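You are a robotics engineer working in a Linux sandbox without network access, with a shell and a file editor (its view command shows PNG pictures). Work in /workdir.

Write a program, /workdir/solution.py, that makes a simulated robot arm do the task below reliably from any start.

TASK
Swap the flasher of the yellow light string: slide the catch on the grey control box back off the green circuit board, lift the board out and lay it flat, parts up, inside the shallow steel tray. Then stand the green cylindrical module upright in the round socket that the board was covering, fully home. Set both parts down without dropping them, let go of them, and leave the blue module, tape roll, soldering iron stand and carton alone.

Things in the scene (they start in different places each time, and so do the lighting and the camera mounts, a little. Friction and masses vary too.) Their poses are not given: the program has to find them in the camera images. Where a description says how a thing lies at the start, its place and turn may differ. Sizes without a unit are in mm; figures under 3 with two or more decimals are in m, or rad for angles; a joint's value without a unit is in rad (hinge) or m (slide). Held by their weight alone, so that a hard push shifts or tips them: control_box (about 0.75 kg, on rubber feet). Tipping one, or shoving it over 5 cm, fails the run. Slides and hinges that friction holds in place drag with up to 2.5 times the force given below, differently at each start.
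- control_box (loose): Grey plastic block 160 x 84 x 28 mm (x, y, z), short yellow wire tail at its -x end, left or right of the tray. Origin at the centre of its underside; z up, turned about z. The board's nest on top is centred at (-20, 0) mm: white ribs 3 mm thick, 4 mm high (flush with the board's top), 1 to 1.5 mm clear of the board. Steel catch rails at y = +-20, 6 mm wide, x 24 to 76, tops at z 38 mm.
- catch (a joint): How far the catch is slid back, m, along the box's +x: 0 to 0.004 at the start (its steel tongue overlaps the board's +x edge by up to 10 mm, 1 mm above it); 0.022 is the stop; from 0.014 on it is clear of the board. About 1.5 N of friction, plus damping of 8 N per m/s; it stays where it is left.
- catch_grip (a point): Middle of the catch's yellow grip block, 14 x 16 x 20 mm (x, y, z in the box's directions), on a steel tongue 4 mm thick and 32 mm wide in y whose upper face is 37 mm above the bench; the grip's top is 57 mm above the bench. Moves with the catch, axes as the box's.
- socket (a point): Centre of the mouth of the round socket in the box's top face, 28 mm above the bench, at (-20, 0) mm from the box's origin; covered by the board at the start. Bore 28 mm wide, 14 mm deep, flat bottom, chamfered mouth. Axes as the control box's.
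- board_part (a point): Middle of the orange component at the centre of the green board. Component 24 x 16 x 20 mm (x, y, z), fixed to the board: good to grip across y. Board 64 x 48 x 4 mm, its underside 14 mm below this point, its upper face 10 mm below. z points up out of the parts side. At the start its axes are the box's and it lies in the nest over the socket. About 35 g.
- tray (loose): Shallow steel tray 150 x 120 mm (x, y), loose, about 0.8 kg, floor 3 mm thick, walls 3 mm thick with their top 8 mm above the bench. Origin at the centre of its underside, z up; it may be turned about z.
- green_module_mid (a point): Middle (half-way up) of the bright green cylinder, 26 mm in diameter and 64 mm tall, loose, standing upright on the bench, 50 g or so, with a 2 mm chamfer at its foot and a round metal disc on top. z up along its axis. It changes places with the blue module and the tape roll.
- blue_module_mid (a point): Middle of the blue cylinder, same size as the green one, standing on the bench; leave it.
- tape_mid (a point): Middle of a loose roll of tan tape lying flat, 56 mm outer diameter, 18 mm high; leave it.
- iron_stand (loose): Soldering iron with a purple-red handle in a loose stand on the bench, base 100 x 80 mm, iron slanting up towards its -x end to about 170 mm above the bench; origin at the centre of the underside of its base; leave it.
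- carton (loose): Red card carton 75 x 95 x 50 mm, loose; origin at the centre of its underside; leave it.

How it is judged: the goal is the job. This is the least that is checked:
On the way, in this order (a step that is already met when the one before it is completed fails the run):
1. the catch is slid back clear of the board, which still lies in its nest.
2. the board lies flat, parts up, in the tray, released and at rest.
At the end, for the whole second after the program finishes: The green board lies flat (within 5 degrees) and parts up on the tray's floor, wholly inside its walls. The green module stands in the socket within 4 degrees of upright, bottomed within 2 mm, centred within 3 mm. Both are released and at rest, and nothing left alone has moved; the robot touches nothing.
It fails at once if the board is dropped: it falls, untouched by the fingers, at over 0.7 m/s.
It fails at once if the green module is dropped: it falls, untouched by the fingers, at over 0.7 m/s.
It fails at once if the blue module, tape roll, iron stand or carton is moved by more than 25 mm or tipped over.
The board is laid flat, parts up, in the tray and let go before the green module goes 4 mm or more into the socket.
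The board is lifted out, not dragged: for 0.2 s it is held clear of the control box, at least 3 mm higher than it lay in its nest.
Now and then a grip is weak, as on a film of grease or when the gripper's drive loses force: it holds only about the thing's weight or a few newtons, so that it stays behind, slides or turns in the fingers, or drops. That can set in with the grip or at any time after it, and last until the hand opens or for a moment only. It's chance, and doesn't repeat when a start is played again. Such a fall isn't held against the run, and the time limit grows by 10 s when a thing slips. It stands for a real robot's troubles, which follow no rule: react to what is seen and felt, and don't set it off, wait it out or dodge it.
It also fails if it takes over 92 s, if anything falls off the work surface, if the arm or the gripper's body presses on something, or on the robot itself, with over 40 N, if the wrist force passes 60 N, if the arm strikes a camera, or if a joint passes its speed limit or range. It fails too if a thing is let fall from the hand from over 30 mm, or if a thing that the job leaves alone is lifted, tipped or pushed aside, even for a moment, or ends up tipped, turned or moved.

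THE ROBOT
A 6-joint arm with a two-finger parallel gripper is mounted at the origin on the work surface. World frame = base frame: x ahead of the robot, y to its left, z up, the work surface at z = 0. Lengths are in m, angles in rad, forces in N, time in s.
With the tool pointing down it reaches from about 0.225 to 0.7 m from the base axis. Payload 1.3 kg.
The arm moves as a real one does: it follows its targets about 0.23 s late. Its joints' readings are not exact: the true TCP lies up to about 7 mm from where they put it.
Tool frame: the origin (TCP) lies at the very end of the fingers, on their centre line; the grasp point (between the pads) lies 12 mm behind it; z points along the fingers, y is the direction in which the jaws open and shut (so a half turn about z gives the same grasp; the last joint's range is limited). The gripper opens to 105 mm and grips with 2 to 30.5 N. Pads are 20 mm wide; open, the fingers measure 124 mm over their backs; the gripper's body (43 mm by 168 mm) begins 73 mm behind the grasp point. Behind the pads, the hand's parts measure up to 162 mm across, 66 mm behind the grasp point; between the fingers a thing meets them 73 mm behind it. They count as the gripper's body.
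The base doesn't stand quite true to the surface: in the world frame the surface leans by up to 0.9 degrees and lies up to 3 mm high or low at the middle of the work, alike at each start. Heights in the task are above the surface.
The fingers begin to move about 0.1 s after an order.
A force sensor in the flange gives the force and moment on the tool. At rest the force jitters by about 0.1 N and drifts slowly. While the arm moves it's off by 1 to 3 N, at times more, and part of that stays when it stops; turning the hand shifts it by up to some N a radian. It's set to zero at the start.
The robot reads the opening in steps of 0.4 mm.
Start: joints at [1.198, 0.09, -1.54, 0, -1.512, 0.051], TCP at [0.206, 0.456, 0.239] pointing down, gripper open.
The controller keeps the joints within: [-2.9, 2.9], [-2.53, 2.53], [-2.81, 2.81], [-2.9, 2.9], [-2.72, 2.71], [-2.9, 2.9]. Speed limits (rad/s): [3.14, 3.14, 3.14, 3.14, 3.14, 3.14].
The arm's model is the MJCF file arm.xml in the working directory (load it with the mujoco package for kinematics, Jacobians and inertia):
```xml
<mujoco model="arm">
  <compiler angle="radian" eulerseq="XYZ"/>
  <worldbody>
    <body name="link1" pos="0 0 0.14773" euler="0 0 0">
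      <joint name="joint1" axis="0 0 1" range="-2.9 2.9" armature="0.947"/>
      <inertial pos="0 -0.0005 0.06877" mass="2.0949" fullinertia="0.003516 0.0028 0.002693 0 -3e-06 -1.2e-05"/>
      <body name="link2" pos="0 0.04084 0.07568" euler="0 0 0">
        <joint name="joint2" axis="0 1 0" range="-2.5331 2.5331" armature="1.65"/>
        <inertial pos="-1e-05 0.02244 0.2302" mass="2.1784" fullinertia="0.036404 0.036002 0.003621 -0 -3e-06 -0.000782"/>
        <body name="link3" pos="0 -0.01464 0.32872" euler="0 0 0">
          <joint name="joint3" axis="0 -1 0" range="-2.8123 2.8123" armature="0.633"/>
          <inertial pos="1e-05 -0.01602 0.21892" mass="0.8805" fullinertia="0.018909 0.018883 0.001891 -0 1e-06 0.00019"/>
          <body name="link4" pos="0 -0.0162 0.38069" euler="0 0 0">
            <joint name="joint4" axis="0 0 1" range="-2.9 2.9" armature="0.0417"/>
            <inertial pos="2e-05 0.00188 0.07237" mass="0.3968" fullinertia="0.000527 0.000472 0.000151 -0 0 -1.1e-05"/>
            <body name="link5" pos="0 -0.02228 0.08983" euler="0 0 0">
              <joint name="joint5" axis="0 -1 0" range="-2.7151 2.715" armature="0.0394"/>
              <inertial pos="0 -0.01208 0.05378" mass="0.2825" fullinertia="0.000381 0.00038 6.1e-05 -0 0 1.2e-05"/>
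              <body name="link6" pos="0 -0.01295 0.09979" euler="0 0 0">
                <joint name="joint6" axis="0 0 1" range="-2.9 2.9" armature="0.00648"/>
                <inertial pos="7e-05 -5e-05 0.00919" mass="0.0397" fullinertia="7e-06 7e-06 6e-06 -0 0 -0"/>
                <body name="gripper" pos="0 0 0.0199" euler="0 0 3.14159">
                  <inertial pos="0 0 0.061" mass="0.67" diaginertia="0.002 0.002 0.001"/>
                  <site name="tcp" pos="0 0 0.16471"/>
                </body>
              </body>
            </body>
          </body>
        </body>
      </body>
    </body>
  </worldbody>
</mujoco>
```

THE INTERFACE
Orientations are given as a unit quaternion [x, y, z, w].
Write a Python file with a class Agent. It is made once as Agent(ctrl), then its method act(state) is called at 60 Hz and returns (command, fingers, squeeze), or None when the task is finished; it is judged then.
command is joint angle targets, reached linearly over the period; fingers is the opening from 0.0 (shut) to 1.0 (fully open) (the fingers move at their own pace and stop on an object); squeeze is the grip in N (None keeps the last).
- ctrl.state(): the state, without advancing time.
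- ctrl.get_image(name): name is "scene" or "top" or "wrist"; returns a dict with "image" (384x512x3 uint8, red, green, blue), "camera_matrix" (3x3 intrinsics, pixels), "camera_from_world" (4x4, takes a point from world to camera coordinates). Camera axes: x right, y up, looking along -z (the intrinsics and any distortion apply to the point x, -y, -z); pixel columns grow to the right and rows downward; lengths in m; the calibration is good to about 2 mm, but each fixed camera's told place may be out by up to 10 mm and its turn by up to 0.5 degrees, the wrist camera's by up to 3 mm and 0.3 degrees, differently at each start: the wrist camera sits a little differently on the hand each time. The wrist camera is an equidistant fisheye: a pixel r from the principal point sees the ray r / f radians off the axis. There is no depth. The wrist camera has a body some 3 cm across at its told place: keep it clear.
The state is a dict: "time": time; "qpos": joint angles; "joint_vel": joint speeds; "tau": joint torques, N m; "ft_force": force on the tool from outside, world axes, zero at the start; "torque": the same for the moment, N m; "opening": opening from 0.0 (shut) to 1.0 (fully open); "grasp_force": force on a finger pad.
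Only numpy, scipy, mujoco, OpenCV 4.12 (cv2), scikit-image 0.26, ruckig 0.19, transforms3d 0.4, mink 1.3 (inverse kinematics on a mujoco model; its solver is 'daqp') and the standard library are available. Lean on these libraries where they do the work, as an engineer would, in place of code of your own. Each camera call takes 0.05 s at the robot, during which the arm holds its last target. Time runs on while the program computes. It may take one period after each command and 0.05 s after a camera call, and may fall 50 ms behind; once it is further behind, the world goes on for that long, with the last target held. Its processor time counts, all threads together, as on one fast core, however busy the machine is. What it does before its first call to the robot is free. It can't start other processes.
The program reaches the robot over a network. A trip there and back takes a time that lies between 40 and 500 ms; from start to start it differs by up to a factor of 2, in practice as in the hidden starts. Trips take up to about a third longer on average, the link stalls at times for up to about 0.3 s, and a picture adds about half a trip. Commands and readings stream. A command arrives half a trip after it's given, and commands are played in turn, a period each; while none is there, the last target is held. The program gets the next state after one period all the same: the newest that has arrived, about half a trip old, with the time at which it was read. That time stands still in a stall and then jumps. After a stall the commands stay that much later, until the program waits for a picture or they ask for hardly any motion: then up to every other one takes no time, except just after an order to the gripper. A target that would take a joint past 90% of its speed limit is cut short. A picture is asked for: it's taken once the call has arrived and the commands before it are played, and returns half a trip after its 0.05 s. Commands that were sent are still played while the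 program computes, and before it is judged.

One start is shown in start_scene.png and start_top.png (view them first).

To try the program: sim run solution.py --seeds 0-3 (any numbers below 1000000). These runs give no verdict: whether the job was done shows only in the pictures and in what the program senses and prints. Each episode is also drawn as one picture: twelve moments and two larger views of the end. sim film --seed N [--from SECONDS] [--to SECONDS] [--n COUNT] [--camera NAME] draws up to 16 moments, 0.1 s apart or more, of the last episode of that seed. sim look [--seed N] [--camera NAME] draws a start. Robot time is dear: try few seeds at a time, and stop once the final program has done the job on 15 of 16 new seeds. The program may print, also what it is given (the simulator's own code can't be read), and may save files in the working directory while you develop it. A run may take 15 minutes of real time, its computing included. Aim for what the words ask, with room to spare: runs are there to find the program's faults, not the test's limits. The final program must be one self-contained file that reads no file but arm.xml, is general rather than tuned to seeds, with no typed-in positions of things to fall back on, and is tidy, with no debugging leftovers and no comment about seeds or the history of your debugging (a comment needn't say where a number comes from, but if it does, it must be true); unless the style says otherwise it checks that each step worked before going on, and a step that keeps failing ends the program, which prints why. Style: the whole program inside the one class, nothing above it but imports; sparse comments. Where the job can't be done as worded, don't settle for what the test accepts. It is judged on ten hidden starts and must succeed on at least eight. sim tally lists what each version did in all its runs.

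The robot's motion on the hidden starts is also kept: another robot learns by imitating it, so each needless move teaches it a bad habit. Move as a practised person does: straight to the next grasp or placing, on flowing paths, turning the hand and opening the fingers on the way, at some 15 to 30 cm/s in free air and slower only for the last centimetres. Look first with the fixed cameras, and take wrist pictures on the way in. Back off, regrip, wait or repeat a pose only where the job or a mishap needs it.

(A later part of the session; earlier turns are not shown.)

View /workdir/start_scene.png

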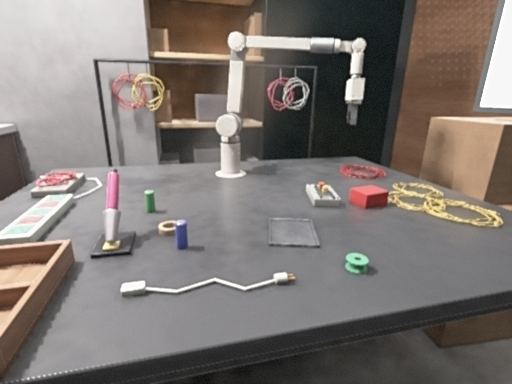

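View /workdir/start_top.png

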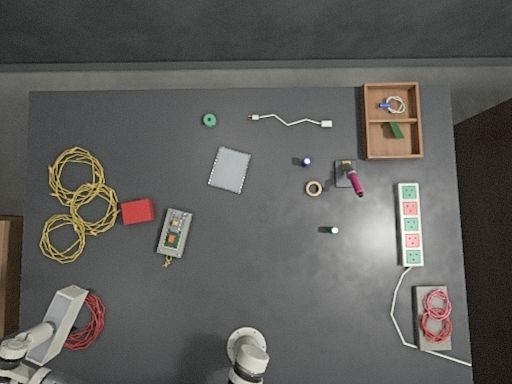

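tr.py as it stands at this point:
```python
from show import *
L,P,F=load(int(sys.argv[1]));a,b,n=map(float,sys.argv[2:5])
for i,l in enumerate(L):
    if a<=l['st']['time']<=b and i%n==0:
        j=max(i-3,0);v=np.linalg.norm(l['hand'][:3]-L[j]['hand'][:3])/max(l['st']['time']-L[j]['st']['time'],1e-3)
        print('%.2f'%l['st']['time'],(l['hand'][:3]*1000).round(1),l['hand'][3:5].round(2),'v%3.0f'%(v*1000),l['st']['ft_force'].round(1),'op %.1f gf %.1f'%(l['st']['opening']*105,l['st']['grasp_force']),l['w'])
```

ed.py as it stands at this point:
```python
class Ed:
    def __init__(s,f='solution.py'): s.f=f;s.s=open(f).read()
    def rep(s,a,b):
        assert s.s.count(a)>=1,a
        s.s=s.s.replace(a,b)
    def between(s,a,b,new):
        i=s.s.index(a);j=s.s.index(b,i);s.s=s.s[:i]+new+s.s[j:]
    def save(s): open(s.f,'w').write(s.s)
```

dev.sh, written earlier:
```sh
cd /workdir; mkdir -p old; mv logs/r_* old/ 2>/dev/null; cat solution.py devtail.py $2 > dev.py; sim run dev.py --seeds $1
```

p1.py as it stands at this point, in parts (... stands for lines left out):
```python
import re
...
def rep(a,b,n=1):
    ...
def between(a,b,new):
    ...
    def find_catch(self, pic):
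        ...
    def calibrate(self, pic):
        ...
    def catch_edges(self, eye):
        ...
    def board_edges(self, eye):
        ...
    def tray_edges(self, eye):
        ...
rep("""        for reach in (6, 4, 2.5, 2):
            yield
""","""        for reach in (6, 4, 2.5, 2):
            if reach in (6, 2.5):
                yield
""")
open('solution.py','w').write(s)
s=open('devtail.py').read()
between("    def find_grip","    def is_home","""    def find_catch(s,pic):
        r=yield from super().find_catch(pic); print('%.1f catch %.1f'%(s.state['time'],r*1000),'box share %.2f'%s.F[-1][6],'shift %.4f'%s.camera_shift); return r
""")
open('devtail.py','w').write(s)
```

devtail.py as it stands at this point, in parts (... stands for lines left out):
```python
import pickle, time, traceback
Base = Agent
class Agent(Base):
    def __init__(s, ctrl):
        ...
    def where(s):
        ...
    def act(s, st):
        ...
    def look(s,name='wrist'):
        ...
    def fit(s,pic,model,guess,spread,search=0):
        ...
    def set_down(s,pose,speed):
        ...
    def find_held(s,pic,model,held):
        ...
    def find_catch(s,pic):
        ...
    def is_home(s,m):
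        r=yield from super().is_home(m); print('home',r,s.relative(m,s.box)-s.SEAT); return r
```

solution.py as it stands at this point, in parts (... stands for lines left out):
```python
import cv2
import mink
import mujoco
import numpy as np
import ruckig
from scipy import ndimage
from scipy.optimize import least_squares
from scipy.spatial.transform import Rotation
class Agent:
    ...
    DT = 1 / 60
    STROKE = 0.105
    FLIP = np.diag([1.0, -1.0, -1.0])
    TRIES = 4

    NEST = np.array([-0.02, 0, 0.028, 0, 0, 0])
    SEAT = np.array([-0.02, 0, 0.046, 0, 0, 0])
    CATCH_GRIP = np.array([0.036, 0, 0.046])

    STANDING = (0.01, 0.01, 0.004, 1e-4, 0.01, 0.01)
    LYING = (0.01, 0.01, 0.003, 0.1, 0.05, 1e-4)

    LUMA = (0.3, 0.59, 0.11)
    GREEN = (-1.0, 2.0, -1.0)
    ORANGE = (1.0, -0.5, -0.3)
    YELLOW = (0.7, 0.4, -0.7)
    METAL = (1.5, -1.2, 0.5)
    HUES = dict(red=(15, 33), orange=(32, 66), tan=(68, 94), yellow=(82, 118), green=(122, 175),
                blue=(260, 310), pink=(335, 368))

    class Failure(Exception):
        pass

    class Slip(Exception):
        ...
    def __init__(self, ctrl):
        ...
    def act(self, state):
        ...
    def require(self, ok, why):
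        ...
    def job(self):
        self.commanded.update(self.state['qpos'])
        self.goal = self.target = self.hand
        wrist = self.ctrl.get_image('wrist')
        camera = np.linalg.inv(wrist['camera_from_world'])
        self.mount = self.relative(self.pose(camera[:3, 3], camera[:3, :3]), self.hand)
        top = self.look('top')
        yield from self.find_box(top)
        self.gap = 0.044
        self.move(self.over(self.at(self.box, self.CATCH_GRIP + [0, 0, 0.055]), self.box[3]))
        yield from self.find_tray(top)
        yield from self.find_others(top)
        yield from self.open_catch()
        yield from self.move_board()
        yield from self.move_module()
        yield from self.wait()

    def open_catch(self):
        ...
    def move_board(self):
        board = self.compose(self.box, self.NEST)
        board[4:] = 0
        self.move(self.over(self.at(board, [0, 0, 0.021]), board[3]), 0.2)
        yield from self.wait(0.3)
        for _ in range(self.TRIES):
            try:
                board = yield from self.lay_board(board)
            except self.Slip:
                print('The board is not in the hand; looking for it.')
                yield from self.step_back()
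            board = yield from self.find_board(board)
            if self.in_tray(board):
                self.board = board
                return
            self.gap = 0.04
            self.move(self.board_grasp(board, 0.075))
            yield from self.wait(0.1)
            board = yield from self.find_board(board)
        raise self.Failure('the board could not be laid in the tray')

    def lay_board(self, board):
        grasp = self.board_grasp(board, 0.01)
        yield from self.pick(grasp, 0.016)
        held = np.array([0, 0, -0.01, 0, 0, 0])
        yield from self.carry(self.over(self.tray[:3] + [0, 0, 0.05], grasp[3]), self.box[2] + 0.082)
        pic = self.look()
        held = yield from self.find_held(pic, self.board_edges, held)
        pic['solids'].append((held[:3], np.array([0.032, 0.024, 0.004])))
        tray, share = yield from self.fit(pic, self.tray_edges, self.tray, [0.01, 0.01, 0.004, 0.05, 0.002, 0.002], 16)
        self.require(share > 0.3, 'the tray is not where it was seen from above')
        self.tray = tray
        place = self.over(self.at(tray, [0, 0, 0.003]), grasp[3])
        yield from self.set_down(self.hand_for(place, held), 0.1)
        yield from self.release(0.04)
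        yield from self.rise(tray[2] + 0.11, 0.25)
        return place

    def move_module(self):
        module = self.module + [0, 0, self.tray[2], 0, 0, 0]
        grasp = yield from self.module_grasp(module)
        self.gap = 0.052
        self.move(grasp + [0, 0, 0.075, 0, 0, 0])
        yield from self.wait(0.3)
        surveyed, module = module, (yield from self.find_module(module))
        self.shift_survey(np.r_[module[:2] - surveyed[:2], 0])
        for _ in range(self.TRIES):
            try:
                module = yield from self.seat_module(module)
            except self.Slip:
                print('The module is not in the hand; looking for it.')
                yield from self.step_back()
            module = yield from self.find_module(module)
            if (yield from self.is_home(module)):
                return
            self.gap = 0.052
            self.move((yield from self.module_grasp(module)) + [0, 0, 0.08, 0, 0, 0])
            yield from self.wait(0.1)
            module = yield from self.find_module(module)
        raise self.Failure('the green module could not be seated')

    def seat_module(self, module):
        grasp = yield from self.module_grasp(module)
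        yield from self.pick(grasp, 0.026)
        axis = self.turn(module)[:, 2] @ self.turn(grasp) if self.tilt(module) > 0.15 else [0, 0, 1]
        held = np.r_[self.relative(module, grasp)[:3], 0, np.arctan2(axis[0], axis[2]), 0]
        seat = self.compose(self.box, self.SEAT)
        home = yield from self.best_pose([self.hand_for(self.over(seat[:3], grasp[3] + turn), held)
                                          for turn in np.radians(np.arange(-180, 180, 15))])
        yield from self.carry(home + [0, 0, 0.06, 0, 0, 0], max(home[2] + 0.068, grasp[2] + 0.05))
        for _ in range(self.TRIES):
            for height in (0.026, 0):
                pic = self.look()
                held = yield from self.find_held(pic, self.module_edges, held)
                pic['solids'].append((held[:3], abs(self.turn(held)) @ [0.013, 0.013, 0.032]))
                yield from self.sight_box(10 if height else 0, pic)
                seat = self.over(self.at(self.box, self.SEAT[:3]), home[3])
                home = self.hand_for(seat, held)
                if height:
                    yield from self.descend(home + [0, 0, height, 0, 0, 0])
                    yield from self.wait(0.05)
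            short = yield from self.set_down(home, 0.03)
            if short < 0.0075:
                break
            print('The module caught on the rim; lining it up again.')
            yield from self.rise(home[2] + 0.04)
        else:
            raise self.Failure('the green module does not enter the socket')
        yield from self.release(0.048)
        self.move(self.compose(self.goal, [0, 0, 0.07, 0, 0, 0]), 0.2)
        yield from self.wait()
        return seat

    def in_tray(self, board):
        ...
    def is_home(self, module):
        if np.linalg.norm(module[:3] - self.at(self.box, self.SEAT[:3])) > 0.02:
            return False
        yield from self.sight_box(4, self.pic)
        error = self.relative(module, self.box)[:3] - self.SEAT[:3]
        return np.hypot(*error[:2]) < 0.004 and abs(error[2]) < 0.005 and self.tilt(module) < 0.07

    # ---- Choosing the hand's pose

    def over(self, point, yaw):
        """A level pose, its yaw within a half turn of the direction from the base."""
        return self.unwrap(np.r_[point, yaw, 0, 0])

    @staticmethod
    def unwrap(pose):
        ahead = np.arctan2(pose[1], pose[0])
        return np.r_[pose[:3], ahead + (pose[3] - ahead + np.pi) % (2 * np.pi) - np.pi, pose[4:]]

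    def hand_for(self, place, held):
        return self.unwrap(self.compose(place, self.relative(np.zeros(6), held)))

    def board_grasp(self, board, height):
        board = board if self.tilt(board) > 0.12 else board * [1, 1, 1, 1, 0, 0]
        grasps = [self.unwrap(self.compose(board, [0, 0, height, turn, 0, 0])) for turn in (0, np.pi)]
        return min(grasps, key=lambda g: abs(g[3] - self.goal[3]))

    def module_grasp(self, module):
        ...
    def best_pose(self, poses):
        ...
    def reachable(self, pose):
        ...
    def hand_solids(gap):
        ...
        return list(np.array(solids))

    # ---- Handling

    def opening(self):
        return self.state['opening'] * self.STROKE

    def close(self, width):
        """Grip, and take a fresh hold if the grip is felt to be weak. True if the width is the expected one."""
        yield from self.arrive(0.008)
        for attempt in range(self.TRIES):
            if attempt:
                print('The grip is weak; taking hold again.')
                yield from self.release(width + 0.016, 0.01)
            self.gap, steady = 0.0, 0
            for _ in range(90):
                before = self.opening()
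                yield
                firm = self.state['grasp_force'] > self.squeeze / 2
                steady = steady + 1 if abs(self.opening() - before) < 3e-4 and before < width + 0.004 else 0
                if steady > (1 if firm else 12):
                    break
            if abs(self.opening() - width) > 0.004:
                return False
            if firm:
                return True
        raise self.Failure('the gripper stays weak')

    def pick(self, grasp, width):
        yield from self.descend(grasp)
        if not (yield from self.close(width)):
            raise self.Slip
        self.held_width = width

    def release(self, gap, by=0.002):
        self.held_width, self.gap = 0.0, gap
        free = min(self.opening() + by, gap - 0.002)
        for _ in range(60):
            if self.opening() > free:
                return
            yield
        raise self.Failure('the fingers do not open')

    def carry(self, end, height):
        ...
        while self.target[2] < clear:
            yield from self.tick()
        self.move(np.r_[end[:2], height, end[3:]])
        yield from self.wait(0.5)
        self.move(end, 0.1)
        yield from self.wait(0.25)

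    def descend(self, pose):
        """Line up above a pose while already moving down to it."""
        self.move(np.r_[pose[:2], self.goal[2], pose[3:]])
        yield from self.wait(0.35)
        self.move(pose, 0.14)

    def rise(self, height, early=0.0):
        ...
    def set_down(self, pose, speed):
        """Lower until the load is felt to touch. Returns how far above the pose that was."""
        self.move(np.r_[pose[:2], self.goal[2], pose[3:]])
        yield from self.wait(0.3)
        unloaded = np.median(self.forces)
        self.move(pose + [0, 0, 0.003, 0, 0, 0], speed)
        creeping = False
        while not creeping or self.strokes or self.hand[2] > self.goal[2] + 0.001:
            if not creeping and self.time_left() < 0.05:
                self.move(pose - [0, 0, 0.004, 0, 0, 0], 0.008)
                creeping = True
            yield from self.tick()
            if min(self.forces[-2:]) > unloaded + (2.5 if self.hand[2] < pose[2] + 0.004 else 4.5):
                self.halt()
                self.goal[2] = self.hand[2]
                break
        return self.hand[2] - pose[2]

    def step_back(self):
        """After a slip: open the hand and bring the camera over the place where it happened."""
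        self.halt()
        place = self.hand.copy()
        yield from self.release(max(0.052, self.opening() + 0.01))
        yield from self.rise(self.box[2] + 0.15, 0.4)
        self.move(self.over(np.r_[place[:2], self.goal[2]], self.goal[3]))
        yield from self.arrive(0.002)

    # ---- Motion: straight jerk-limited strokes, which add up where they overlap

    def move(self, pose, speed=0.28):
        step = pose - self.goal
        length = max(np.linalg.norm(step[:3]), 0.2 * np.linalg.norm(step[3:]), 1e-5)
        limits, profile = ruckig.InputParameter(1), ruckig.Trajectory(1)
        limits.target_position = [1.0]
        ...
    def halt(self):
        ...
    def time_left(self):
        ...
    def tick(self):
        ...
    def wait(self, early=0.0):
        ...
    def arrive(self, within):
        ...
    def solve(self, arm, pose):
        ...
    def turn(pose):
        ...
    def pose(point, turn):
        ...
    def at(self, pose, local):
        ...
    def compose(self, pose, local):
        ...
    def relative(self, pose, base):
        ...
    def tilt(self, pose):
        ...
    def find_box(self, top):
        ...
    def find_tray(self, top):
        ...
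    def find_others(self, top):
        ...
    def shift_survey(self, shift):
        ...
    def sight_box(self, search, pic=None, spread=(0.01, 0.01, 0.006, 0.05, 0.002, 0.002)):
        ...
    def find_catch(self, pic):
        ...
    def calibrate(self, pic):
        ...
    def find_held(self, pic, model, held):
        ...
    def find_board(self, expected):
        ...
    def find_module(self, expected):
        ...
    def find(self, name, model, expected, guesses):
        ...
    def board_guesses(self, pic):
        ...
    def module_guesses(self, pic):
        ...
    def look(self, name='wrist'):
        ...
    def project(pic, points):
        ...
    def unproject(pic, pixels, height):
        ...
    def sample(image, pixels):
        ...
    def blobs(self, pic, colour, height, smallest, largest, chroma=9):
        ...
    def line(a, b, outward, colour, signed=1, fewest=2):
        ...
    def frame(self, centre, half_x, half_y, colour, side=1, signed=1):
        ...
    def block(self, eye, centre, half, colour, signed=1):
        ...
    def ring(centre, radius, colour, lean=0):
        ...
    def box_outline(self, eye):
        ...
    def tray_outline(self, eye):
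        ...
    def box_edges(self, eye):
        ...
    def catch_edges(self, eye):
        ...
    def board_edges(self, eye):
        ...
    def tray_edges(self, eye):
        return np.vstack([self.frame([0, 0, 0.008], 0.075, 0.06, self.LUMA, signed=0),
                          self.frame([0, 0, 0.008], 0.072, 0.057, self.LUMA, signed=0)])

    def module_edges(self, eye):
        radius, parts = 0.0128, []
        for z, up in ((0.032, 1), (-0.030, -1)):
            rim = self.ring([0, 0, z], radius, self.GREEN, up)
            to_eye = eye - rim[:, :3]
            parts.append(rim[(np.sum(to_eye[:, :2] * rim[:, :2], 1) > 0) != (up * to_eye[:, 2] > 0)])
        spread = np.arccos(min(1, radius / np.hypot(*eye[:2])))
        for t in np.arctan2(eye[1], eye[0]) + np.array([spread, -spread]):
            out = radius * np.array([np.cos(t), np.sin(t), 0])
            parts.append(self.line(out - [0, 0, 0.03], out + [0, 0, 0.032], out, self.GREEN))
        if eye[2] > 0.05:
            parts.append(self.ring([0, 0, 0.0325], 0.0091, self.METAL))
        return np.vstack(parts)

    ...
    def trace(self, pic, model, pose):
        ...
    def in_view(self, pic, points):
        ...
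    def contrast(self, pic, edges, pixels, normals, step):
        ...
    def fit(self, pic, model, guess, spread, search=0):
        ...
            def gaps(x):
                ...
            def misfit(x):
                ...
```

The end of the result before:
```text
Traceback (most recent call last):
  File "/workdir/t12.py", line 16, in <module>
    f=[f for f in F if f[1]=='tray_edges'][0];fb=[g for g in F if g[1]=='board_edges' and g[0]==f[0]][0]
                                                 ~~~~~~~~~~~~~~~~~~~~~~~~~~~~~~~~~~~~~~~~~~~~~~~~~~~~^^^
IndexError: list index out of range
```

```bash
cd /workdir; sed -i "s|f=\[f for f in F if f\[1\]=='tray_edges'\]\[0\];fb=.*|f=[f for f in F if f[1]=='tray_edges' and f[0]][0]|" t12.py; python t12.py
```

```text
(0.0128, 0.0128, 0.0091, (1.5, -1.2, 0.5), 1) 0.02 stand 2.8 +- 2.1  held 2.0 +- 1.2 share 0.91 0.70
(0.0128, 0.0128, 0.0091, (1.5, -1.2, 0.5), 1) 0.001 stand 2.7 +- 2.9  held 2.4 +- 2.1 share 0.73 0.48
(0.0128, 0.0128, 0.0091, (1, -2, 1), 1) 0.02 stand 2.7 +- 2.0  held 2.6 +- 0.9 share 0.90 0.66
(0.0128, 0.0128, 0.0091, (1, -2, 1), 1) 0.001 stand 2.3 +- 2.9  held 2.8 +- 2.5 share 0.73 0.54
(0.0128, 0.0128, 0.0093, (1, -2, 1), 1) 0.02 stand 1.8 +- 2.0  held 1.5 +- 0.9 share 0.91 0.70
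(0.0128, 0.0128, 0.0093, (1, -2, 1), 1) 0.001 stand 1.7 +- 2.7  held 1.9 +- 1.9 share 0.75 0.55
(0.0128, 0.0128, 0.0091, (1.5, -1.2, 0.5), 4) 0.02 stand 2.2 +- 1.8  held 1.4 +- 1.2 share 0.88 0.64
(0.0128, 0.0128, 0.0091, (1.5, -1.2, 0.5), 4) 0.001 stand 2.1 +- 2.3  held 1.2 +- 2.3 share 0.73 0.38
(0.0128, 0.0128, 0.0093, (1, -2, 1), 4) 0.02 stand 2.0 +- 1.8  held 1.4 +- 1.2 share 0.88 0.64
(0.0128, 0.0128, 0.0093, (1, -2, 1), 4) 0.001 stand 1.9 +- 2.3  held 1.1 +- 2.3 share 0.73 0.39
(0.0128, 0.0128, 0.0091, (1.5, -1.2, 0.5), 40) 0.02 stand 2.0 +- 1.8  held 1.3 +- 1.4 share 0.87 0.55
(0.0128, 0.0128, 0.0091, (1.5, -1.2, 0.5), 40) 0.001 stand 1.8 +- 2.3  held 1.1 +- 2.5 share 0.77 0.31
(0.0125, 0.0125, 0.0093, (1, -2, 1), 1) 0.02 stand 3.6 +- 2.2  held 2.2 +- 0.8 share 0.94 0.82
(0.0125, 0.0125, 0.0093, (1, -2, 1), 1) 0.001 stand 3.4 +- 2.8  held 2.4 +- 1.7 share 0.78 0.63
(0.013, 0.0125, 0.0093, (1, -2, 1), 1) 0.02 stand 1.6 +- 2.6  held 1.9 +- 0.8 share 0.87 0.66
(0.013, 0.0125, 0.0093, (1, -2, 1), 1) 0.001 stand 1.3 +- 3.3  held 2.4 +- 2.0 share 0.71 0.57
touch -4.6 f 2.3 boardfit -6.7 old -7.1 [-6.96  1.   -6.78  1.  ]
touch -2.7 f 3.3 boardfit -6.9 old -6.4 [-6.46  1.   -6.    1.  ]
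touch -6.5 f 3.8 boardfit -7.7 old -7.1 [-7.15  0.98 -6.69  1.  ]
touch -1.5 f 3.2 boardfit -3.6 old -2.5 [-2.54  0.95 -1.87  1.  ]
touch -4.7 f -0.3 boardfit -7.3 old -2.7 [-7.7   1.   -7.52  1.  ]
touch -3.9 f -0.1 boardfit -6.2 old -0.8 [-4.91  0.99 -4.89  1.  ]
touch -2.2 f 3.0 boardfit -4.8 old -2.5 [-2.43  0.99 -1.82  1.  ]
touch -2.1 f 0.3 boardfit -4.5 old 0.4 [-4.91  1.   -4.81  1.  ]
touch -3.5 f -0.6 boardfit -5.2 old -1.1 [-6.29  0.98 -5.51  1.  ]
touch 0.7 f 0.4 boardfit -3.0 old -0.3 [-5.73  0.84 -4.89  0.88]
touch 0.2 f 3.0 boardfit -2.9 old -3.3 [-3.31  0.98 -2.65  1.  ]
touch -6.1 f 2.3 boardfit -7.6 old -5.0 [-5.12  0.92 -4.24  1.  ]
```

```bash
cd /workdir; python tr.py 437343 13 22 8|cut -c1-140; python tr.py 409897 4.5 8.5 6|cut -c1-140; python tr.py 434076 5.5 8 6|cut -c1-140; sim film --seed 10 --from 13 --to 24 --n 12
```

```text
13.09 [590.8 -74.8 110.7] [-0.17 -0.01] v280 [0.8 1.9 0.1] op 52.1 gf 0.0 move_module/wait/tick
13.22 [ 598.4 -111.3  111.1] [-0.16 -0.01] v280 [1.5 2.  0. ] op 52.1 gf 0.0 move_module/wait/tick
13.49 [ 610.8 -174.1  111.2] [-0.14 -0.01] v158 [1.7 1.3 0.4] op 52.1 gf 0.0 move_module/seat_module/pick/close/arrive/wait/tick
13.62 [ 613.5 -188.9  109.8] [-0.13 -0.  ] v111 [0.8 1.7 0.3] op 52.1 gf 0.0 move_module/seat_module/pick/close/arrive/wait/tick
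13.76 [ 616.7 -202.1  107.6] [-0.12 -0.  ] v 96 [0.9 1.  0.4] op 52.1 gf 0.0 move_module/seat_module/pick/close/arrive/wait/tick
13.89 [ 619.4 -210.4  100.4] [-0.12 -0.  ] v 91 [1.7 2.  0.1] op 52.1 gf 0.0 move_module/seat_module/pick/close/arrive/wait/tick
14.03 [ 622.3 -214.3   87.2] [-0.12 -0.  ] v104 [ 1.1  1.1 -0.4] op 52.1 gf 0.0 move_module/seat_module/pick/close/arrive/wait/tick
14.16 [ 623.5 -215.6   70.8] [-0.12 -0.  ] v138 [1.1 0.8 0.1] op 52.1 gf 0.0 move_module/seat_module/pick/close/arrive/wait/tick
14.29 [ 622.6 -215.7   51.6] [-0.12 -0.  ] v140 [0.4 1.7 0.3] op 52.1 gf 0.0 move_module/seat_module/pick/close/arrive/wait/tick
14.43 [ 621.8 -215.6   37.5] [-0.12  0.  ] v 86 [ 0.7  1.2 -0.5] op 52.1 gf 0.0 move_module/seat_module/pick/close/arrive/tick
14.56 [ 621.9 -215.8   31.8] [-0.12  0.  ] v 27 [1.  1.5 0.3] op 52.1 gf 0.0 move_module/seat_module/pick/close
14.69 [ 622.2 -215.9   30.3] [-0.12 -0.  ] v  8 [0.9 1.8 0.2] op 39.6 gf 0.0 move_module/seat_module/pick/close
14.82 [ 622.3 -215.9   29.9] [-0.12 -0.  ] v  1 [0.8 1.7 0.8] op 25.5 gf 14.0 move_module/seat_module/carry/tick
14.96 [ 622.4 -216.    29.9] [-0.12 -0.  ] v  1 [1.1 1.9 0.4] op 25.5 gf 14.0 move_module/seat_module/carry/tick
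15.09 [ 622.1 -215.9   29.3] [-0.12 -0.  ] v  3 [1.5 1.5 0.2] op 25.5 gf 1.5 move_module/seat_module/carry/tick
15.22 [ 619.8 -215.2   29.4] [-0.12  0.01] v 33 [ 1.4  1.4 -0.6] op 25.5 gf 1.5 move_module/seat_module/carry/tick
15.36 [ 618.2 -214.7   41.6] [-0.12  0.01] v146 [ 0.8  1.3 -0.7] op 25.5 gf 1.5 move_module/seat_module/carry/wait/tick
15.49 [ 621.1 -215.6   68.1] [-0.12  0.  ] v208 [ 1.2  1.6 -0.2] op 7.0 gf 0.0 move_module/step_back/release
15.62 [ 622.1 -215.3   90.9] [-0.12 -0.  ] v148 [1. 1. 0.] op 2.2 gf 0.0 move_module/step_back/release
15.76 [ 622.4 -212.7  101.4] [-0.12 -0.  ] v 55 [1.5 1.  0.4] op 27.4 gf 0.0 move_module/step_back/rise/wait/tick
15.89 [ 622.1 -210.9  104.2] [-0.12  0.  ] v 17 [ 0.9  0.5 -0.9] op 49.6 gf 0.0 move_module/step_back/rise/wait/tick
16.02 [ 622.  -210.1  105.6] [-0.12  0.  ] v 15 [ 1.1  0.5 -0.4] op 51.8 gf 0.0 move_module/step_back/arrive/wait/tick
16.16 [ 621.9 -209.9  111.3] [-0.12  0.  ] v 60 [ 1.4  0.8 -1.1] op 52.1 gf 0.0 move_module/step_back/arrive/wait/tick
16.29 [ 622.3 -210.1  123.7] [-0.12  0.  ] v102 [ 1.8  1.6 -0.8] op 52.1 gf 0.0 move_module/step_back/arrive/wait/tick
16.43 [ 621.9 -212.3  135.2] [-0.12 -0.  ] v 74 [ 1.5  1.6 -0.1] op 52.1 gf 0.0 move_module/step_back/arrive/tick
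16.56 [ 620.9 -214.   139.8] [-0.12 -0.  ] v 24 [ 0.9  1.3 -0.1] op 52.1 gf 0.0 move_module/step_back/arrive/tick
16.82 [ 620.  -215.   141.2] [-0.12  0.  ] v  3 [1.2 1.  0.1] op 52.1 gf 0.0 move_module/wait/tick
16.96 [ 620.  -215.2  141.5] [-0.12  0.  ] v  2 [1.3 0.9 0.1] op 52.1 gf 0.0 move_module/wait/tick
17.09 [ 620.  -215.2  141.5] [-0.12  0.  ] v  0 [1.3 1.2 0.2] op 52.1 gf 0.0 move_module/wait/tick
17.23 [ 621.9 -215.8  140. ] [-0.12 -0.01] v 31 [1.  1.6 0.5] op 52.1 gf 0.0 move_module/wait/tick
17.50 [ 619.8 -215.2  119.5] [-0.12 -0.  ] v 69 [ 1.1  1.4 -0.4] op 52.1 gf 0.0 move_module/seat_module/pick/close/arrive/wait/tick
17.63 [ 619.5 -215.1  114.6] [-0.12 -0.  ] v 27 [ 1.1  1.1 -0. ] op 52.1 gf 0.0 move_module/seat_module/pick/close/arrive/wait/tick
17.77 [ 619.7 -215.2  112.2] [-0.12 -0.  ] v 18 [1.2 1.3 0. ] op 52.1 gf 0.0 move_module/seat_module/pick/close/arrive/wait/tick
17.90 [ 620.2 -215.3  106.2] [-0.12 -0.  ] v 64 [1.1 0.9 0.7] op 52.1 gf 0.0 move_module/seat_module/pick/close/arrive/wait/tick
18.03 [ 620.  -215.2   92.4] [-0.12 -0.  ] v117 [1.4 1.2 0.4] op 52.1 gf 0.0 move_module/seat_module/pick/close/arrive/wait/tick
18.17 [ 619.7 -215.1   75. ] [-0.12  0.  ] v134 [ 1.1  0.5 -0.1] op 52.1 gf 0.0 move_module/seat_module/pick/close/arrive/wait/tick
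18.30 [ 619.6 -215.1   57. ] [-0.12  0.  ] v133 [1.1 1.  0. ] op 52.1 gf 0.0 move_module/seat_module/pick/close/arrive/wait/tick
18.43 [ 619.3 -215.    42.2] [-0.12  0.  ] v 95 [0.8 1.7 0.6] op 52.1 gf 0.0 move_module/seat_module/pick/close/arrive/tick
18.57 [ 619.4 -215.    35.5] [-0.12  0.  ] v 33 [ 0.6  0.8 -0.2] op 52.1 gf 0.0 move_module/seat_module/pick/close
18.70 [ 619.8 -215.2   33.7] [-0.12 -0.  ] v  9 [1.  0.9 0. ] op 42.9 gf 0.0 move_module/seat_module/pick/close
18.83 [ 620.  -215.2   33.2] [-0.12 -0.  ] v  2 [0.7 0.8 1. ] op 25.5 gf 14.0 move_module/seat_module/best_pose
18.97 [ 620.1 -215.3   33.2] [-0.12 -0.  ] v  1 [0.3 0.9 0.8] op 25.5 gf 14.0 move_module/seat_module/carry/tick
19.10 [ 619.8 -215.2   32.7] [-0.12 -0.  ] v  6 [0.7 1.2 0.1] op 25.5 gf 2.1 move_module/seat_module/carry/tick
19.23 [ 618.1 -214.6   32.7] [-0.12  0.01] v 28 [1.9 0.9 0.3] op 25.5 gf 2.0 move_module/seat_module/carry/tick
19.37 [ 615.7 -213.9   42.2] [-0.12  0.01] v126 [ 1.3  1.4 -2.1] op 25.5 gf 2.0 move_module/seat_module/carry/wait/tick
19.50 [ 618.6 -214.8   68. ] [-0.12  0.01] v208 [ 1.5  0.8 -0.1] op 6.7 gf 0.0 move_module/step_back/release
19.63 [ 620.2 -214.7   91.6] [-0.12 -0.  ] v153 [0.8 0.9 0.2] op 2.2 gf 0.0 move_module/step_back/release
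19.77 [ 620.4 -212.6  101.9] [-0.12 -0.  ] v 50 [ 0.9  1.2 -0.1] op 27.4 gf 0.0 move_module/step_back/rise/wait/tick
19.90 [ 619.9 -211.2  104.3] [-0.12  0.  ] v 14 [ 1.   1.  -0.5] op 49.6 gf 0.0 move_module/step_back/rise/wait/tick
20.03 [ 619.8 -210.6  105.7] [-0.12  0.  ] v 14 [ 1.1  0.6 -0.5] op 51.8 gf 0.0 move_module/step_back/arrive/wait/tick
20.17 [ 619.6 -210.5  111.4] [-0.12  0.  ] v 60 [ 1.2  1.  -1.2] op 52.1 gf 0.0 move_module/step_back/arrive/wait/tick
20.30 [ 619.7 -210.5  123.7] [-0.12  0.  ] v102 [ 0.9  1.7 -1. ] op 52.1 gf 0.0 move_module/step_back/arrive/wait/tick
20.43 [ 619.2 -212.   135.2] [-0.12 -0.  ] v 73 [0.8 1.2 0.3] op 52.1 gf 0.0 move_module/step_back/arrive/tick
20.57 [ 618.3 -213.3  139.8] [-0.12 -0.  ] v 23 [1.1 1.1 0.1] op 52.1 gf 0.0 move_module/step_back/arrive/tick
20.83 [ 617.4 -214.3  141.2] [-0.12  0.  ] v  3 [ 1.   1.  -0.7] op 52.1 gf 0.0 move_module/wait/tick
20.97 [ 617.4 -214.4  141.5] [-0.12  0.  ] v  2 [ 0.9  1.1 -0.4] op 52.1 gf 0.0 move_module/wait/tick
21.10 [ 617.4 -214.4  141.5] [-0.12  0.  ] v  0 [ 0.9  1.  -0.3] op 52.1 gf 0.0 move_module/wait/tick
21.23 [ 619.1 -215.   140.4] [-0.09 -0.01] v 26 [0.8 0.7 0.4] op 52.1 gf 0.0 move_module/wait/tick
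21.50 [ 618.4 -214.8  126.1] [ 0.01 -0.01] v 50 [ 1.3  1.1 -0.2] op 52.1 gf 0.0 move_module/seat_module/module_grasp/best_pose
21.63 [ 617.6 -214.5  119.9] [ 0.04 -0.01] v 46 [0.6 1.1 0.3] op 52.1 gf 0.0 move_module/seat_module/pick/close/arrive/wait/tick
21.77 [ 616.9 -214.3  115.5] [ 0.05 -0.  ] v 28 [ 1.1  0.9 -0.1] op 52.1 gf 0.0 move_module/seat_module/pick/close/arrive/wait/tick
21.90 [ 617.1 -214.4  110.2] [ 0.05 -0.  ] v 53 [1.2 0.5 0.7] op 52.1 gf 0.0 move_module/seat_module/pick/close/arrive/wait/tick
4.59 [495.7 250.9  41.8] [-0.23  0.  ] v  0 [-0.3 -2.1  0.4] op 35.9 gf 0.0 move_board/wait/tick
4.69 [491.4 251.5  41.3] [-0.23  0.  ] v 64 [ 0.3 -3.   0.4] op 35.9 gf 0.0 move_board/wait/tick
4.79 [480.3 254.4  42.1] [-0.23  0.  ] v130 [-0.3 -2.3  0.8] op 35.9 gf 0.0 move_board/lay_board/pick/close/arrive/wait/tick
4.89 [465.1 258.4  43.3] [-0.23  0.  ] v164 [-0.8 -3.   0.2] op 35.9 gf 0.0 move_board/lay_board/pick/close/arrive/wait/tick
4.99 [449.1 262.5  44. ] [-0.23  0.  ] v161 [-0.4 -2.2  0.8] op 35.9 gf 0.0 move_board/lay_board/pick/close/arrive/wait/tick
5.09 [436.4 265.7  43.1] [-0.23  0.  ] v119 [-0.8 -1.7  0.4] op 35.9 gf 0.0 move_board/lay_board/pick/close/arrive/wait/tick
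5.19 [428.8 267.5  40.3] [-0.23  0.  ] v 73 [-0.6 -2.8 -0. ] op 35.9 gf 0.0 move_board/lay_board/pick/close/arrive/tick
5.29 [425.  268.3  37.7] [-0.23  0.  ] v 38 [-0.8 -2.8 -0.1] op 35.9 gf 0.0 move_board/lay_board/pick/close
5.39 [423.6 268.7  36.5] [-0.23  0.  ] v 15 [-0.1 -2.7  0.1] op 34.4 gf 0.0 move_board/lay_board/pick/close
5.49 [423.  269.   36.1] [-0.23  0.  ] v  6 [-0.2 -2.3 -0. ] op 16.6 gf 0.0 move_board/lay_board/pick/close
5.59 [422.8 269.2  36.1] [-0.23 -0.  ] v  2 [-0.3 -2.3 -0.1] op 15.9 gf 14.0 move_board/lay_board/carry/tick
5.69 [422.7 269.3  36.1] [-0.23 -0.  ] v  1 [ 0.2 -2.6  0.7] op 15.9 gf 10.5 move_board/lay_board/carry/tick
5.79 [422.5 269.3  36.1] [-0.23 -0.  ] v  2 [-0.2 -2.3 -0.1] op 15.9 gf 1.6 move_board/lay_board/carry/tick
5.89 [421.9 269.   37.5] [-0.23  0.  ] v 25 [-0.  -2.1 -0.4] op 15.9 gf 1.6 move_board/lay_board/carry/wait/tick
5.99 [420.2 268.   42.5] [-0.23  0.  ] v 64 [-0.3 -2.1 -0.8] op 16.3 gf 1.6 move_board/lay_board/carry/wait/tick
6.08 [420.5 268.2  52.1] [-0.23  0.  ] v120 [ 0.  -3.2 -0.5] op 8.1 gf 0.0 move_board/step_back/release
6.19 [421.8 269.1  65. ] [-0.23  0.  ] v115 [-1.1 -2.  -0.3] op 0.7 gf 0.0 move_board/step_back/release
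6.29 [423.9 268.5  73.1] [-0.23 -0.  ] v 72 [-1.6 -2.2  0.7] op 6.7 gf 0.0 move_board/step_back/release
6.39 [425.1 267.   76.6] [-0.23 -0.  ] v 31 [-0.8 -2.1  0.1] op 27.0 gf 0.0 move_board/step_back/rise/wait/tick
6.49 [425.7 266.   77.8] [-0.23  0.  ] v 14 [-0.7 -2.   0.3] op 47.0 gf 0.0 move_board/step_back/rise/wait/tick
6.58 [425.9 265.4  78.6] [-0.23  0.  ] v 11 [-0.5 -2.1 -0. ] op 51.4 gf 0.0 move_board/step_back/rise/wait/tick
6.69 [425.8 264.9  81.6] [-0.23  0.  ] v 39 [-0.3 -1.8 -1. ] op 51.8 gf 0.0 move_board/step_back/arrive/wait/tick
6.79 [425.9 264.8  89.8] [-0.23  0.  ] v 97 [-0.8 -3.1 -0.6] op 52.1 gf 0.0 move_board/step_back/arrive/wait/tick
6.89 [426.4 265.1 103.6] [-0.23  0.  ] v149 [-0.3 -2.5 -1. ] op 52.1 gf 0.0 move_board/step_back/arrive/wait/tick
6.99 [426.4 265.2 119.6] [-0.23 -0.  ] v160 [-0.7 -3.1  0.2] op 52.1 gf 0.0 move_board/step_back/arrive/wait/tick
7.09 [425.  266.  133.3] [-0.23 -0.  ] v128 [-0.6 -2.3 -0.3] op 52.1 gf 0.0 move_board/step_back/arrive/tick
7.19 [423.1 267.  141.5] [-0.23 -0.  ] v 71 [-0.5 -2.2  0.4] op 52.1 gf 0.0 move_board/step_back/arrive/tick
7.29 [421.6 267.5 145. ] [-0.23 -0.  ] v 30 [-0.1 -2.2  0. ] op 52.1 gf 0.0 move_board/step_back/arrive/tick
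7.53 [420.4 267.9 147.1] [-0.23  0.  ] v  8 [-0.6 -2.3 -0.3] op 52.1 gf 0.0 move_board/wait/tick
7.63 [420.3 268.1 147.4] [-0.23  0.  ] v  3 [-0.2 -2.5 -0.2] op 52.1 gf 0.0 move_board/wait/tick
7.73 [420.3 268.1 147.5] [-0.23  0.  ] v  1 [-0.1 -2.1  0.1] op 48.4 gf 0.0 move_board/wait/tick
7.83 [420.4 268.2 147.5] [-0.23  0.  ] v  1 [-0.6 -2.3 -0.1] op 41.0 gf 0.0 move_board/wait/tick
7.93 [422.4 269.6 147. ] [-0.23 -0.01] v 29 [-0.7 -2.3  0.1] op 40.3 gf 0.0 move_board/wait/tick
8.03 [422.9 270.  139.3] [-0.23 -0.01] v103 [-0.3 -3.1  1. ] op 39.9 gf 0.0 move_board/wait/tick
8.28 [420.7 268.5 108.8] [-0.23 -0.  ] v124 [-0.5 -2.6 -0.5] op 39.9 gf 0.0 move_board/lay_board/pick/close/arrive/wait/tick
8.38 [420.7 268.4 103.7] [-0.23  0.  ] v 39 [-0.2 -2.6 -0.3] op 39.9 gf 0.0 move_board/lay_board/pick/close/arrive/wait/tick
8.47 [421.  268.6 101.5] [-0.23 -0.  ] v 19 [-0.5 -2.6  0.4] op 39.9 gf 0.0 move_board/lay_board/pick/close/arrive/wait/tick
5.59 [503.1  82.7  39.6] [-0.43  0.  ] v 60 [-1.5  1.2  0.2] op 35.9 gf 0.0 move_board/lay_board/pick/close
5.69 [500.6  84.1  37.6] [-0.43  0.  ] v 27 [-0.7  1.  -0.1] op 35.9 gf 0.0 move_board/lay_board/pick/close
5.79 [499.7  84.9  36.9] [-0.43  0.  ] v 10 [-0.8  0.9  0.4] op 23.7 gf 0.0 move_board/lay_board/pick/close
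5.89 [499.5  85.3  36.8] [-0.43  0.  ] v  4 [-0.6  0.6  0.9] op 15.9 gf 14.0 move_board/lay_board/carry/tick
5.99 [499.4  85.5  36.8] [-0.43 -0.  ] v  2 [-0.4  0.8  0.9] op 15.9 gf 14.0 move_board/lay_board/carry/tick
6.09 [499.2  85.6  36.8] [-0.43 -0.  ] v  2 [-0.7  0.7  0.6] op 15.9 gf 14.0 move_board/lay_board/carry/tick
6.19 [498.9  85.6  37.9] [-0.43 -0.  ] v 18 [-0.8  1.7  0.1] op 15.9 gf 14.0 move_board/lay_board/carry/tick
6.29 [497.1  85.3  42.3] [-0.43  0.  ] v 61 [-2.3  2.  -0.6] op 15.9 gf 14.0 move_board/lay_board/carry/wait/tick
6.39 [496.2  85.1  51.4] [-0.43  0.  ] v107 [-1.7  1.4 -0.8] op 15.9 gf 14.0 move_board/lay_board/carry/wait/tick
6.49 [498.3  85.9  63.7] [-0.43  0.  ] v125 [-2.5  1.6 -0.7] op 15.9 gf 14.0 move_board/lay_board/carry/wait/tick
6.59 [502.   88.5  73.4] [-0.43 -0.  ] v103 [-2.   1.7 -0.7] op 15.9 gf 14.0 move_board/lay_board/carry/wait/tick
6.69 [510.2  95.1  81.1] [-0.43 -0.01] v136 [-1.8  0.8 -0.4] op 15.9 gf 14.0 move_board/lay_board/carry/wait/tick
6.79 [522.6 106.1  84.1] [-0.43 -0.01] v182 [-1.7  0.4 -0.8] op 15.9 gf 14.0 move_board/lay_board/carry/wait/tick
6.89 [539.2 120.9  85.4] [-0.43 -0.01] v234 [-0.8  1.1  0.3] op 15.9 gf 14.0 move_board/lay_board/carry/wait/tick
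6.99 [558.2 138.   86.2] [-0.43 -0.01] v261 [-0.9  0.8 -0.1] op 15.9 gf 14.0 move_board/lay_board/carry/wait/tick
7.09 [578.3 156.2  86.7] [-0.43 -0.01] v274 [-1.8  1.1  0.4] op 15.9 gf 14.0 move_board/lay_board/carry/wait/tick
7.19 [598.6 174.6  86. ] [-0.43 -0.01] v273 [-2.4  1.3  0.2] op 15.9 gf 14.0 move_board/lay_board/carry/wait/tick
7.41 [631.  205.1  73.9] [-0.43 -0.01] v152 [-1.6  1.1 -0.6] op 15.9 gf 14.0 move_board/lay_board/set_down/set_down/tick
7.51 [637.2 211.3  68.6] [-0.43 -0.01] v 93 [-1.7  1.7  0. ] op 15.9 gf 14.0 move_board/lay_board/set_down/set_down/tick
7.61 [641.  215.   62.5] [-0.43 -0.  ] v 80 [-1.7  1.5 -0.2] op 15.9 gf 14.0 move_board/lay_board/set_down/set_down/tick
7.71 [643.6 216.8  55.2] [-0.43 -0.  ] v 79 [-1.5  1.5  0.5] op 15.9 gf 14.0 move_board/lay_board/set_down/set_down/tick
7.81 [646.2 217.8  47.6] [-0.43 -0.  ] v 83 [-0.5  1.4  0.4] op 15.9 gf 14.0 move_board/lay_board/set_down/set_down/tick
7.91 [647.7 218.4  38.7] [-0.43 -0.  ] v 93 [-1.7  0.7  0.4] op 15.9 gf 14.0 move_board/lay_board/set_down/set_down/tick
picture: /workdir/pics/part_0_10.png
```

```bash
cd /workdir; cat > p3.py <<'E'
from ed import Ed
e=Ed()
e.rep("TRIES = 4","TRIES = 6")
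e.rep("    METAL = (1.5, -1.2, 0.5)\n","")
e.rep("0.0091, self.METAL)","0.0095, np.negative(self.GREEN))")
e.rep("radius, parts = 0.0128","radius, parts = 0.0127")
e.rep("""self.frame([0, 0, 0.008], 0.075, 0.06, self.LUMA, signed=0),
                          self.frame([0, 0, 0.008], 0.072, 0.057, self.LUMA, signed=0)""","""self.frame([0, 0, 0.008], 0.075, 0.06, self.LUMA),
                          self.frame([0, 0, 0.008], 0.072, 0.057, self.LUMA, -1)""")
e.rep("STANDING = (0.01, 0.01, 0.004, 1e-4, 0.01, 0.01)","STANDING = (0.01, 0.01, 0.004, 1e-4, 0.02, 0.02)\n    SEATED = (0.01, 0.01, 1e-4, 1e-4, 0.02, 0.02)")
e.between("    def close(","    def release",'''    def firm(self):
        return self.state['grasp_force'] > self.squeeze / 2

    def close(self, width):
        """Grip on arrival. True if the fingers stop at the expected width."""
        yield from self.arrive(0.008)
        self.gap, steady = 0.0, 0
        for _ in range(90):
            before = self.opening()
            yield
            steady = steady + 1 if abs(self.opening() - before) < 3e-4 and before < width + 0.004 else 0
            if steady > (1 if self.firm() else 12):
                break
        return abs(self.opening() - width) < 0.004

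    def pick(self, grasp, width, height):
        """Grip and start lifting to a height; a grip that gives way before the part is up is taken anew."""
        yield from self.descend(grasp)
        for _ in range(self.TRIES):
            if not (yield from self.close(width)):
                raise self.Slip
            if self.firm():
                self.move(np.r_[grasp[:2], height, grasp[3:]], 0.2)
            while self.firm() and self.target[2] < grasp[2] + 0.75 * width:
                yield
            if self.firm():
                self.held_width = width
                return
            print('The grip is weak; taking hold again.')
            self.halt()
            self.move(grasp)
            yield from self.release(width + 0.018, 0.008)
        raise self.Failure('the gripper stays weak')

''')
e.between("    def carry","    def descend",'''    def carry(self, end):
        """Blend the lift into the crossing, and the crossing into the way down."""
        while self.goal[2] - self.target[2] > 0.025:
            yield from self.tick()
        self.move(np.r_[end[:2], self.goal[2], end[3:]])
        yield from self.wait(0.5)
        self.move(end, 0.1)
        yield from self.wait(0.25)

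    def approach(self, part, grasp, find):
        """Unless the hand is over a part already, go there and sight the part on the way in."""
        if np.hypot(*(grasp - self.goal)[:2]) < 0.02 and abs(grasp - self.goal)[3:].max() < 0.3:
            return part
        self.move(grasp + [0, 0, 0.075, 0, 0, 0])
        yield from self.wait(0.25)
        return (yield from find(part))

''')
e.between("            self.gap = 0.04\n            self.move(self.board_grasp","        raise self.Failure('the board could","""            self.gap = 0.04
            board = yield from self.approach(board, self.board_grasp(board), self.find_board)
""")
e.rep("self.board_grasp(board, 0.01)","self.board_grasp(board)")
e.rep("def board_grasp(self, board, height)","def board_grasp(self, board)");e.rep("[0, 0, height, turn, 0, 0]","[0, 0, 0.01, turn, 0, 0]")
e.rep("self.pick(grasp, 0.016)","self.pick(grasp, 0.016, max(self.box[2] + 0.082, grasp[2] + 0.03))")
e.rep("self.carry(self.over(self.tray[:3] + [0, 0, 0.05], grasp[3]), self.box[2] + 0.082)","self.carry(self.over(self.tray[:3] + [0, 0, 0.05], grasp[3]))")
e.between("    def move_module","    def seat_module",'''    def move_module(self):
        module = self.module + [0, 0, self.tray[2], 0, 0, 0]
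        for attempt in range(self.TRIES):
            self.gap = 0.052
            seen = yield from self.approach(module, (yield from self.module_grasp(module)), self.find_module)
            if not attempt:
                self.shift_survey(np.r_[seen[:2] - module[:2], 0])
            try:
                module = yield from self.seat_module(seen)
            except self.Slip:
                print('The module is not in the hand; looking for it.')
                module = seen
                yield from self.step_back()
            module = yield from self.find_module(module)
            if (yield from self.is_home(module)):
                return
        raise self.Failure('the green module could not be seated')

''')
e.rep("        yield from self.pick(grasp, 0.026)\n","        yield from self.pick(grasp, 0.026, max(self.box[2] + 0.12, grasp[2] + 0.05))\n")
e.rep("self.carry(home + [0, 0, 0.06, 0, 0, 0], max(home[2] + 0.068, grasp[2] + 0.05))","self.carry(home + [0, 0, 0.06, 0, 0, 0])")
e.rep("yield from self.wait(0.05)\n            short","yield from self.wait(0.15)\n            short")
e.between("        error = self.relative(module, self.box)","    # ---- Choosing",'''        # Fitted at the seated height, a module that stands any higher shows up off centre.
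        seat = self.over(self.at(self.box, self.SEAT[:3]), module[3])
        module, share = yield from self.fit(self.pic, self.module_edges, seat, self.SEATED, 10)
        return share > 0.45 and np.linalg.norm(module[:3] - seat[:3]) < 0.003 and self.tilt(module) < 0.07

''')
e.rep("pose - [0, 0, 0.004, 0, 0, 0], 0.008","pose - [0, 0, 0.007, 0, 0, 0], 0.009")
e.between("    def step_back","    # ---- Motion",'''    def step_back(self):
        """After a slip: open the hand and rise to where the camera sees the bench below."""
        self.halt()
        yield from self.release(max(0.052, self.opening() + 0.01))
        yield from self.rise(self.box[2] + 0.13, 0.3)
        self.move(self.over(self.goal[:3], self.goal[3]))
        yield from self.arrive(0.01)

''')
e.save()
e=Ed('devtail.py')
e.rep("print('home',r,s.relative(m,s.box)-s.SEAT)","print('home',r,m,s.relative(s.F[-1][5],s.box)-s.SEAT,'%.2f'%s.F[-1][6])")
e.save()
E
python p3.py; cat > injm.py <<'E'

Dev=Agent
class Agent(Dev):
    n=0;W=0.026;D=40
    def act(s,st):
        r=super().act(st)
        if r and (s.n or (s.held_width==s.W and 'carry/wait' in s.where())):
            s.n+=1
            if s.n==s.D: print('%.1f INJECT'%st['time'])
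            if s.D<=s.n<s.D+5: return r[0],(s.W+.006)/.105,r[2]
        return r
E
sed 's/W=0.026;D=40/W=0.016;D=22/' injm.py > injb.py; bash dev.sh 12-14 injm.py
```

```text
seed 12: ran (43.03 s, 0.07 s of it while the program computed)
  peaks (forces smoothed over 0.04 s; joint_speed as a share of its limit): {'wrist_N': 13.05, 'joint_speed': 0.53}
  printed:
    2.0 catch 0.0 box share 0.88 shift 0.0000
    4.2 catch 18.5 box share 0.72 shift -0.0004
    7.4 held [ 0.0004 -0.0002 -0.0105  0.      0.      0.    ] share 0.90
    8.8 set_down short -0.5 mm
    13.5 INJECT
    The module is not in the hand; looking for it.
    home False [ 0.3993 -0.0595  0.0102 -1.1641  1.6096 -0.    ] [ 0.0613 -0.324  -0.0029  2.207   1.5652  0.0066] 0.51
    22.5 held [ 0.0057 -0.     -0.0056  0.     -0.7904  0.    ] share 0.07
    23.8 held [ 0.0057 -0.     -0.0056  0.     -0.7904  0.    ] share 0.04
    24.5 set_down short 15.8 mm
    The module caught on the rim; lining it up again.
    25.9 held [ 0.0057 -0.     -0.0056  0.     -0.7904  0.    ] share 0.05
    27.1 held [ 0.0057 -0.     -0.0056  0.     -0.7904  0.    ] share 0.09
    27.8 set_down short 15.7 mm
    The module caught on the rim; lining it up again.
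    29.2 held [ 0.0057 -0.     -0.0056  0.     -0.7904  0.    ] share 0.07
    30.4 held [ 0.0057 -0.     -0.0056  0.     -0.7904  0.    ] share 0.05
    31.1 set_down short 15.7 mm
    The module caught on the rim; lining it up again.
    32.5 held [ 0.0057 -0.     -0.0056  0.     -0.7904  0.    ] share 0.05
    33.8 held [ 0.0057 -0.     -0.0056  0.     -0.7904  0.    ] share 0.07
    34.5 set_down short 15.6 mm
    The module caught on the rim; lining it up again.
    35.9 held [ 0.0057 -0.     -0.0056  0.     -0.7904  0.    ] share 0.06
    37.1 held [ 0.0057 -0.     -0.0056  0.     -0.7904  0.    ] share 0.06
    37.9 set_down short 15.4 mm
    The module caught on the rim; lining it up again.
    39.2 held [ 0.0057 -0.     -0.0056  0.     -0.7904  0.    ] share 0.06
    40.4 held [ 0.0057 -0.     -0.0056  0.     -0.7904  0.    ] share 0.03
    41.1 set_down short 15.4 mm
    The module caught on the rim; lining it up again.
    Stopped: the green module does not enter the socket.
    log 675887
seed 13: ran (26.56 s, 0.07 s of it while the program computed)
  peaks (forces smoothed over 0.04 s; joint_speed as a share of its limit): {'wrist_N': 7.58, 'joint_speed': 0.56}
  printed:
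    2.8 catch 3.5 box share 0.94 shift 0.0000
    4.8 catch 18.5 box share 0.99 shift 0.0011
    8.0 held [-0.0009 -0.0004 -0.01    0.      0.      0.    ] share 0.89
    9.4 set_down short -0.3 mm
    14.5 INJECT
    The module is not in the hand; looking for it.
    home False [ 0.5962 -0.0998  0.0058  4.9279  1.5826 -0.    ] [-0.1555 -0.1458 -0.003  -0.202   1.5694  0.0493] 0.11
    The module is not in the hand; looking for it.
    Stopped: the green module is lost, or lies so that it cannot be taken.
    log 649114
seed 14: ran (62.88 s, 0.14 s of it while the program computed)
  peaks (forces smoothed over 0.04 s; joint_speed as a share of its limit): {'wrist_N': 18.61, 'joint_speed': 0.7}
  printed:
    2.3 catch 3.0 box share 0.92 shift 0.0000
    4.3 catch 18.5 box share 0.75 shift 0.0001
    7.4 held [ 0.0001 -0.0003 -0.0102  0.      0.      0.    ] share 0.87
    8.7 set_down short 1.0 mm
    13.2 INJECT
    The module is not in the hand; looking for it.
    home False [ 0.4948  0.0017  0.0047 -1.4159  1.5742 -0.    ] [-0.014  -0.1319 -0.003  -1.7393  1.5436 -3.1373] 0.43
    20.1 held [ 0.0026 -0.0004 -0.0085  0.     -1.0171  0.    ] share 0.29
    21.7 held [ 0.0048 -0.0001 -0.0056  0.     -1.0171  0.    ] share 0.32
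    22.5 set_down short 11.8 mm
    The module caught on the rim; lining it up again.
    23.9 held [ 0.0041 -0.0002 -0.0067  0.     -1.0171  0.    ] share 0.27
    25.0 held [ 0.0026 -0.0003 -0.0084  0.     -1.0171  0.    ] share 0.22
    26.0 set_down short 10.3 mm
    The module caught on the rim; lining it up again.
    27.4 held [ 0.0044 -0.0001 -0.0058  0.     -1.0171  0.    ] share 0.33
    28.5 held [ 0.0064 -0.0002 -0.0043  0.     -0.7511  0.    ] share 0.23
    29.8 set_down short 11.6 mm
    The module caught on the rim; lining it up again.
    31.2 held [ 0.0048 -0.0004 -0.0048  0.     -0.7511  0.    ] share 0.26
    32.3 held [ 0.0016 -0.0005 -0.0091  0.     -1.0132  0.    ] share 0.22
    34.0 set_down short 3.3 mm
    home False [ 0.4818  0.1113  0.0406  5.0253  1.5619 -0.    ] [ 0.2525 -0.0489 -0.0031  1.512   1.567   2.6371] 0.40
    42.9 held [-0.0032 -0.0012  0.0021  0.      0.      0.    ] share 0.19
    44.2 held [-0.0032 -0.0012  0.0021  0.      0.      0.    ] share 0.06
    45.2 set_down short 9.7 mm
    The module caught on the rim; lining it up again.
    46.5 held [-0.0059  0.0007  0.0073  0.     -0.2526  0.    ] share 0.18
    48.0 held [-0.0059  0.0007  0.0073  0.     -0.2526  0.    ] share 0.22
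    48.9 set_down short 12.4 mm
    The module caught on the rim; lining it up again.
    50.2 held [-0.0059  0.0007  0.0073  0.     -0.2526  0.    ] share 0.19
    51.4 held [-0.0059  0.0007  0.0073  0.     -0.2526  0.    ] share 0.20
    52.2 set_down short 12.4 mm
    The module caught on the rim; lining it up again.
    53.6 held [-0.0042  0.0012  0.0144  0.     -0.2526  0.    ] share 0.29
    54.8 held [-0.0042  0.0012  0.0144  0.     -0.2526  0.    ] share 0.20
    55.3 set_down short 21.3 mm
    The module caught on the rim; lining it up again.
    56.6 held [-0.0039  0.0014  0.0146  0.     -0.2526  0.    ] share 0.26
    57.8 held [-0.0039  0.0015  0.015   0.     -0.2526  0.    ] share 0.23
    58.3 set_down short 21.8 mm
    The module caught on the rim; lining it up again.
    59.6 held [-0.0001  0.0032  0.0207  0.     -0.2526  0.    ] share 0.23
    60.8 held [ 0.002   0.0031  0.0274  0.     -0.2526  0.    ] share 0.22
    61.2 set_down short 33.6 mm
    The module caught on the rim; lining it up again.
    Stopped: the green module does not enter the socket.
    log 687358
seed 12 drawn, picture: /workdir/pics/film_40_12.png
seed 13 drawn, picture: /workdir/pics/film_40_13.png
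seed 14 drawn, picture: /workdir/pics/film_40_14.png
3 run
```

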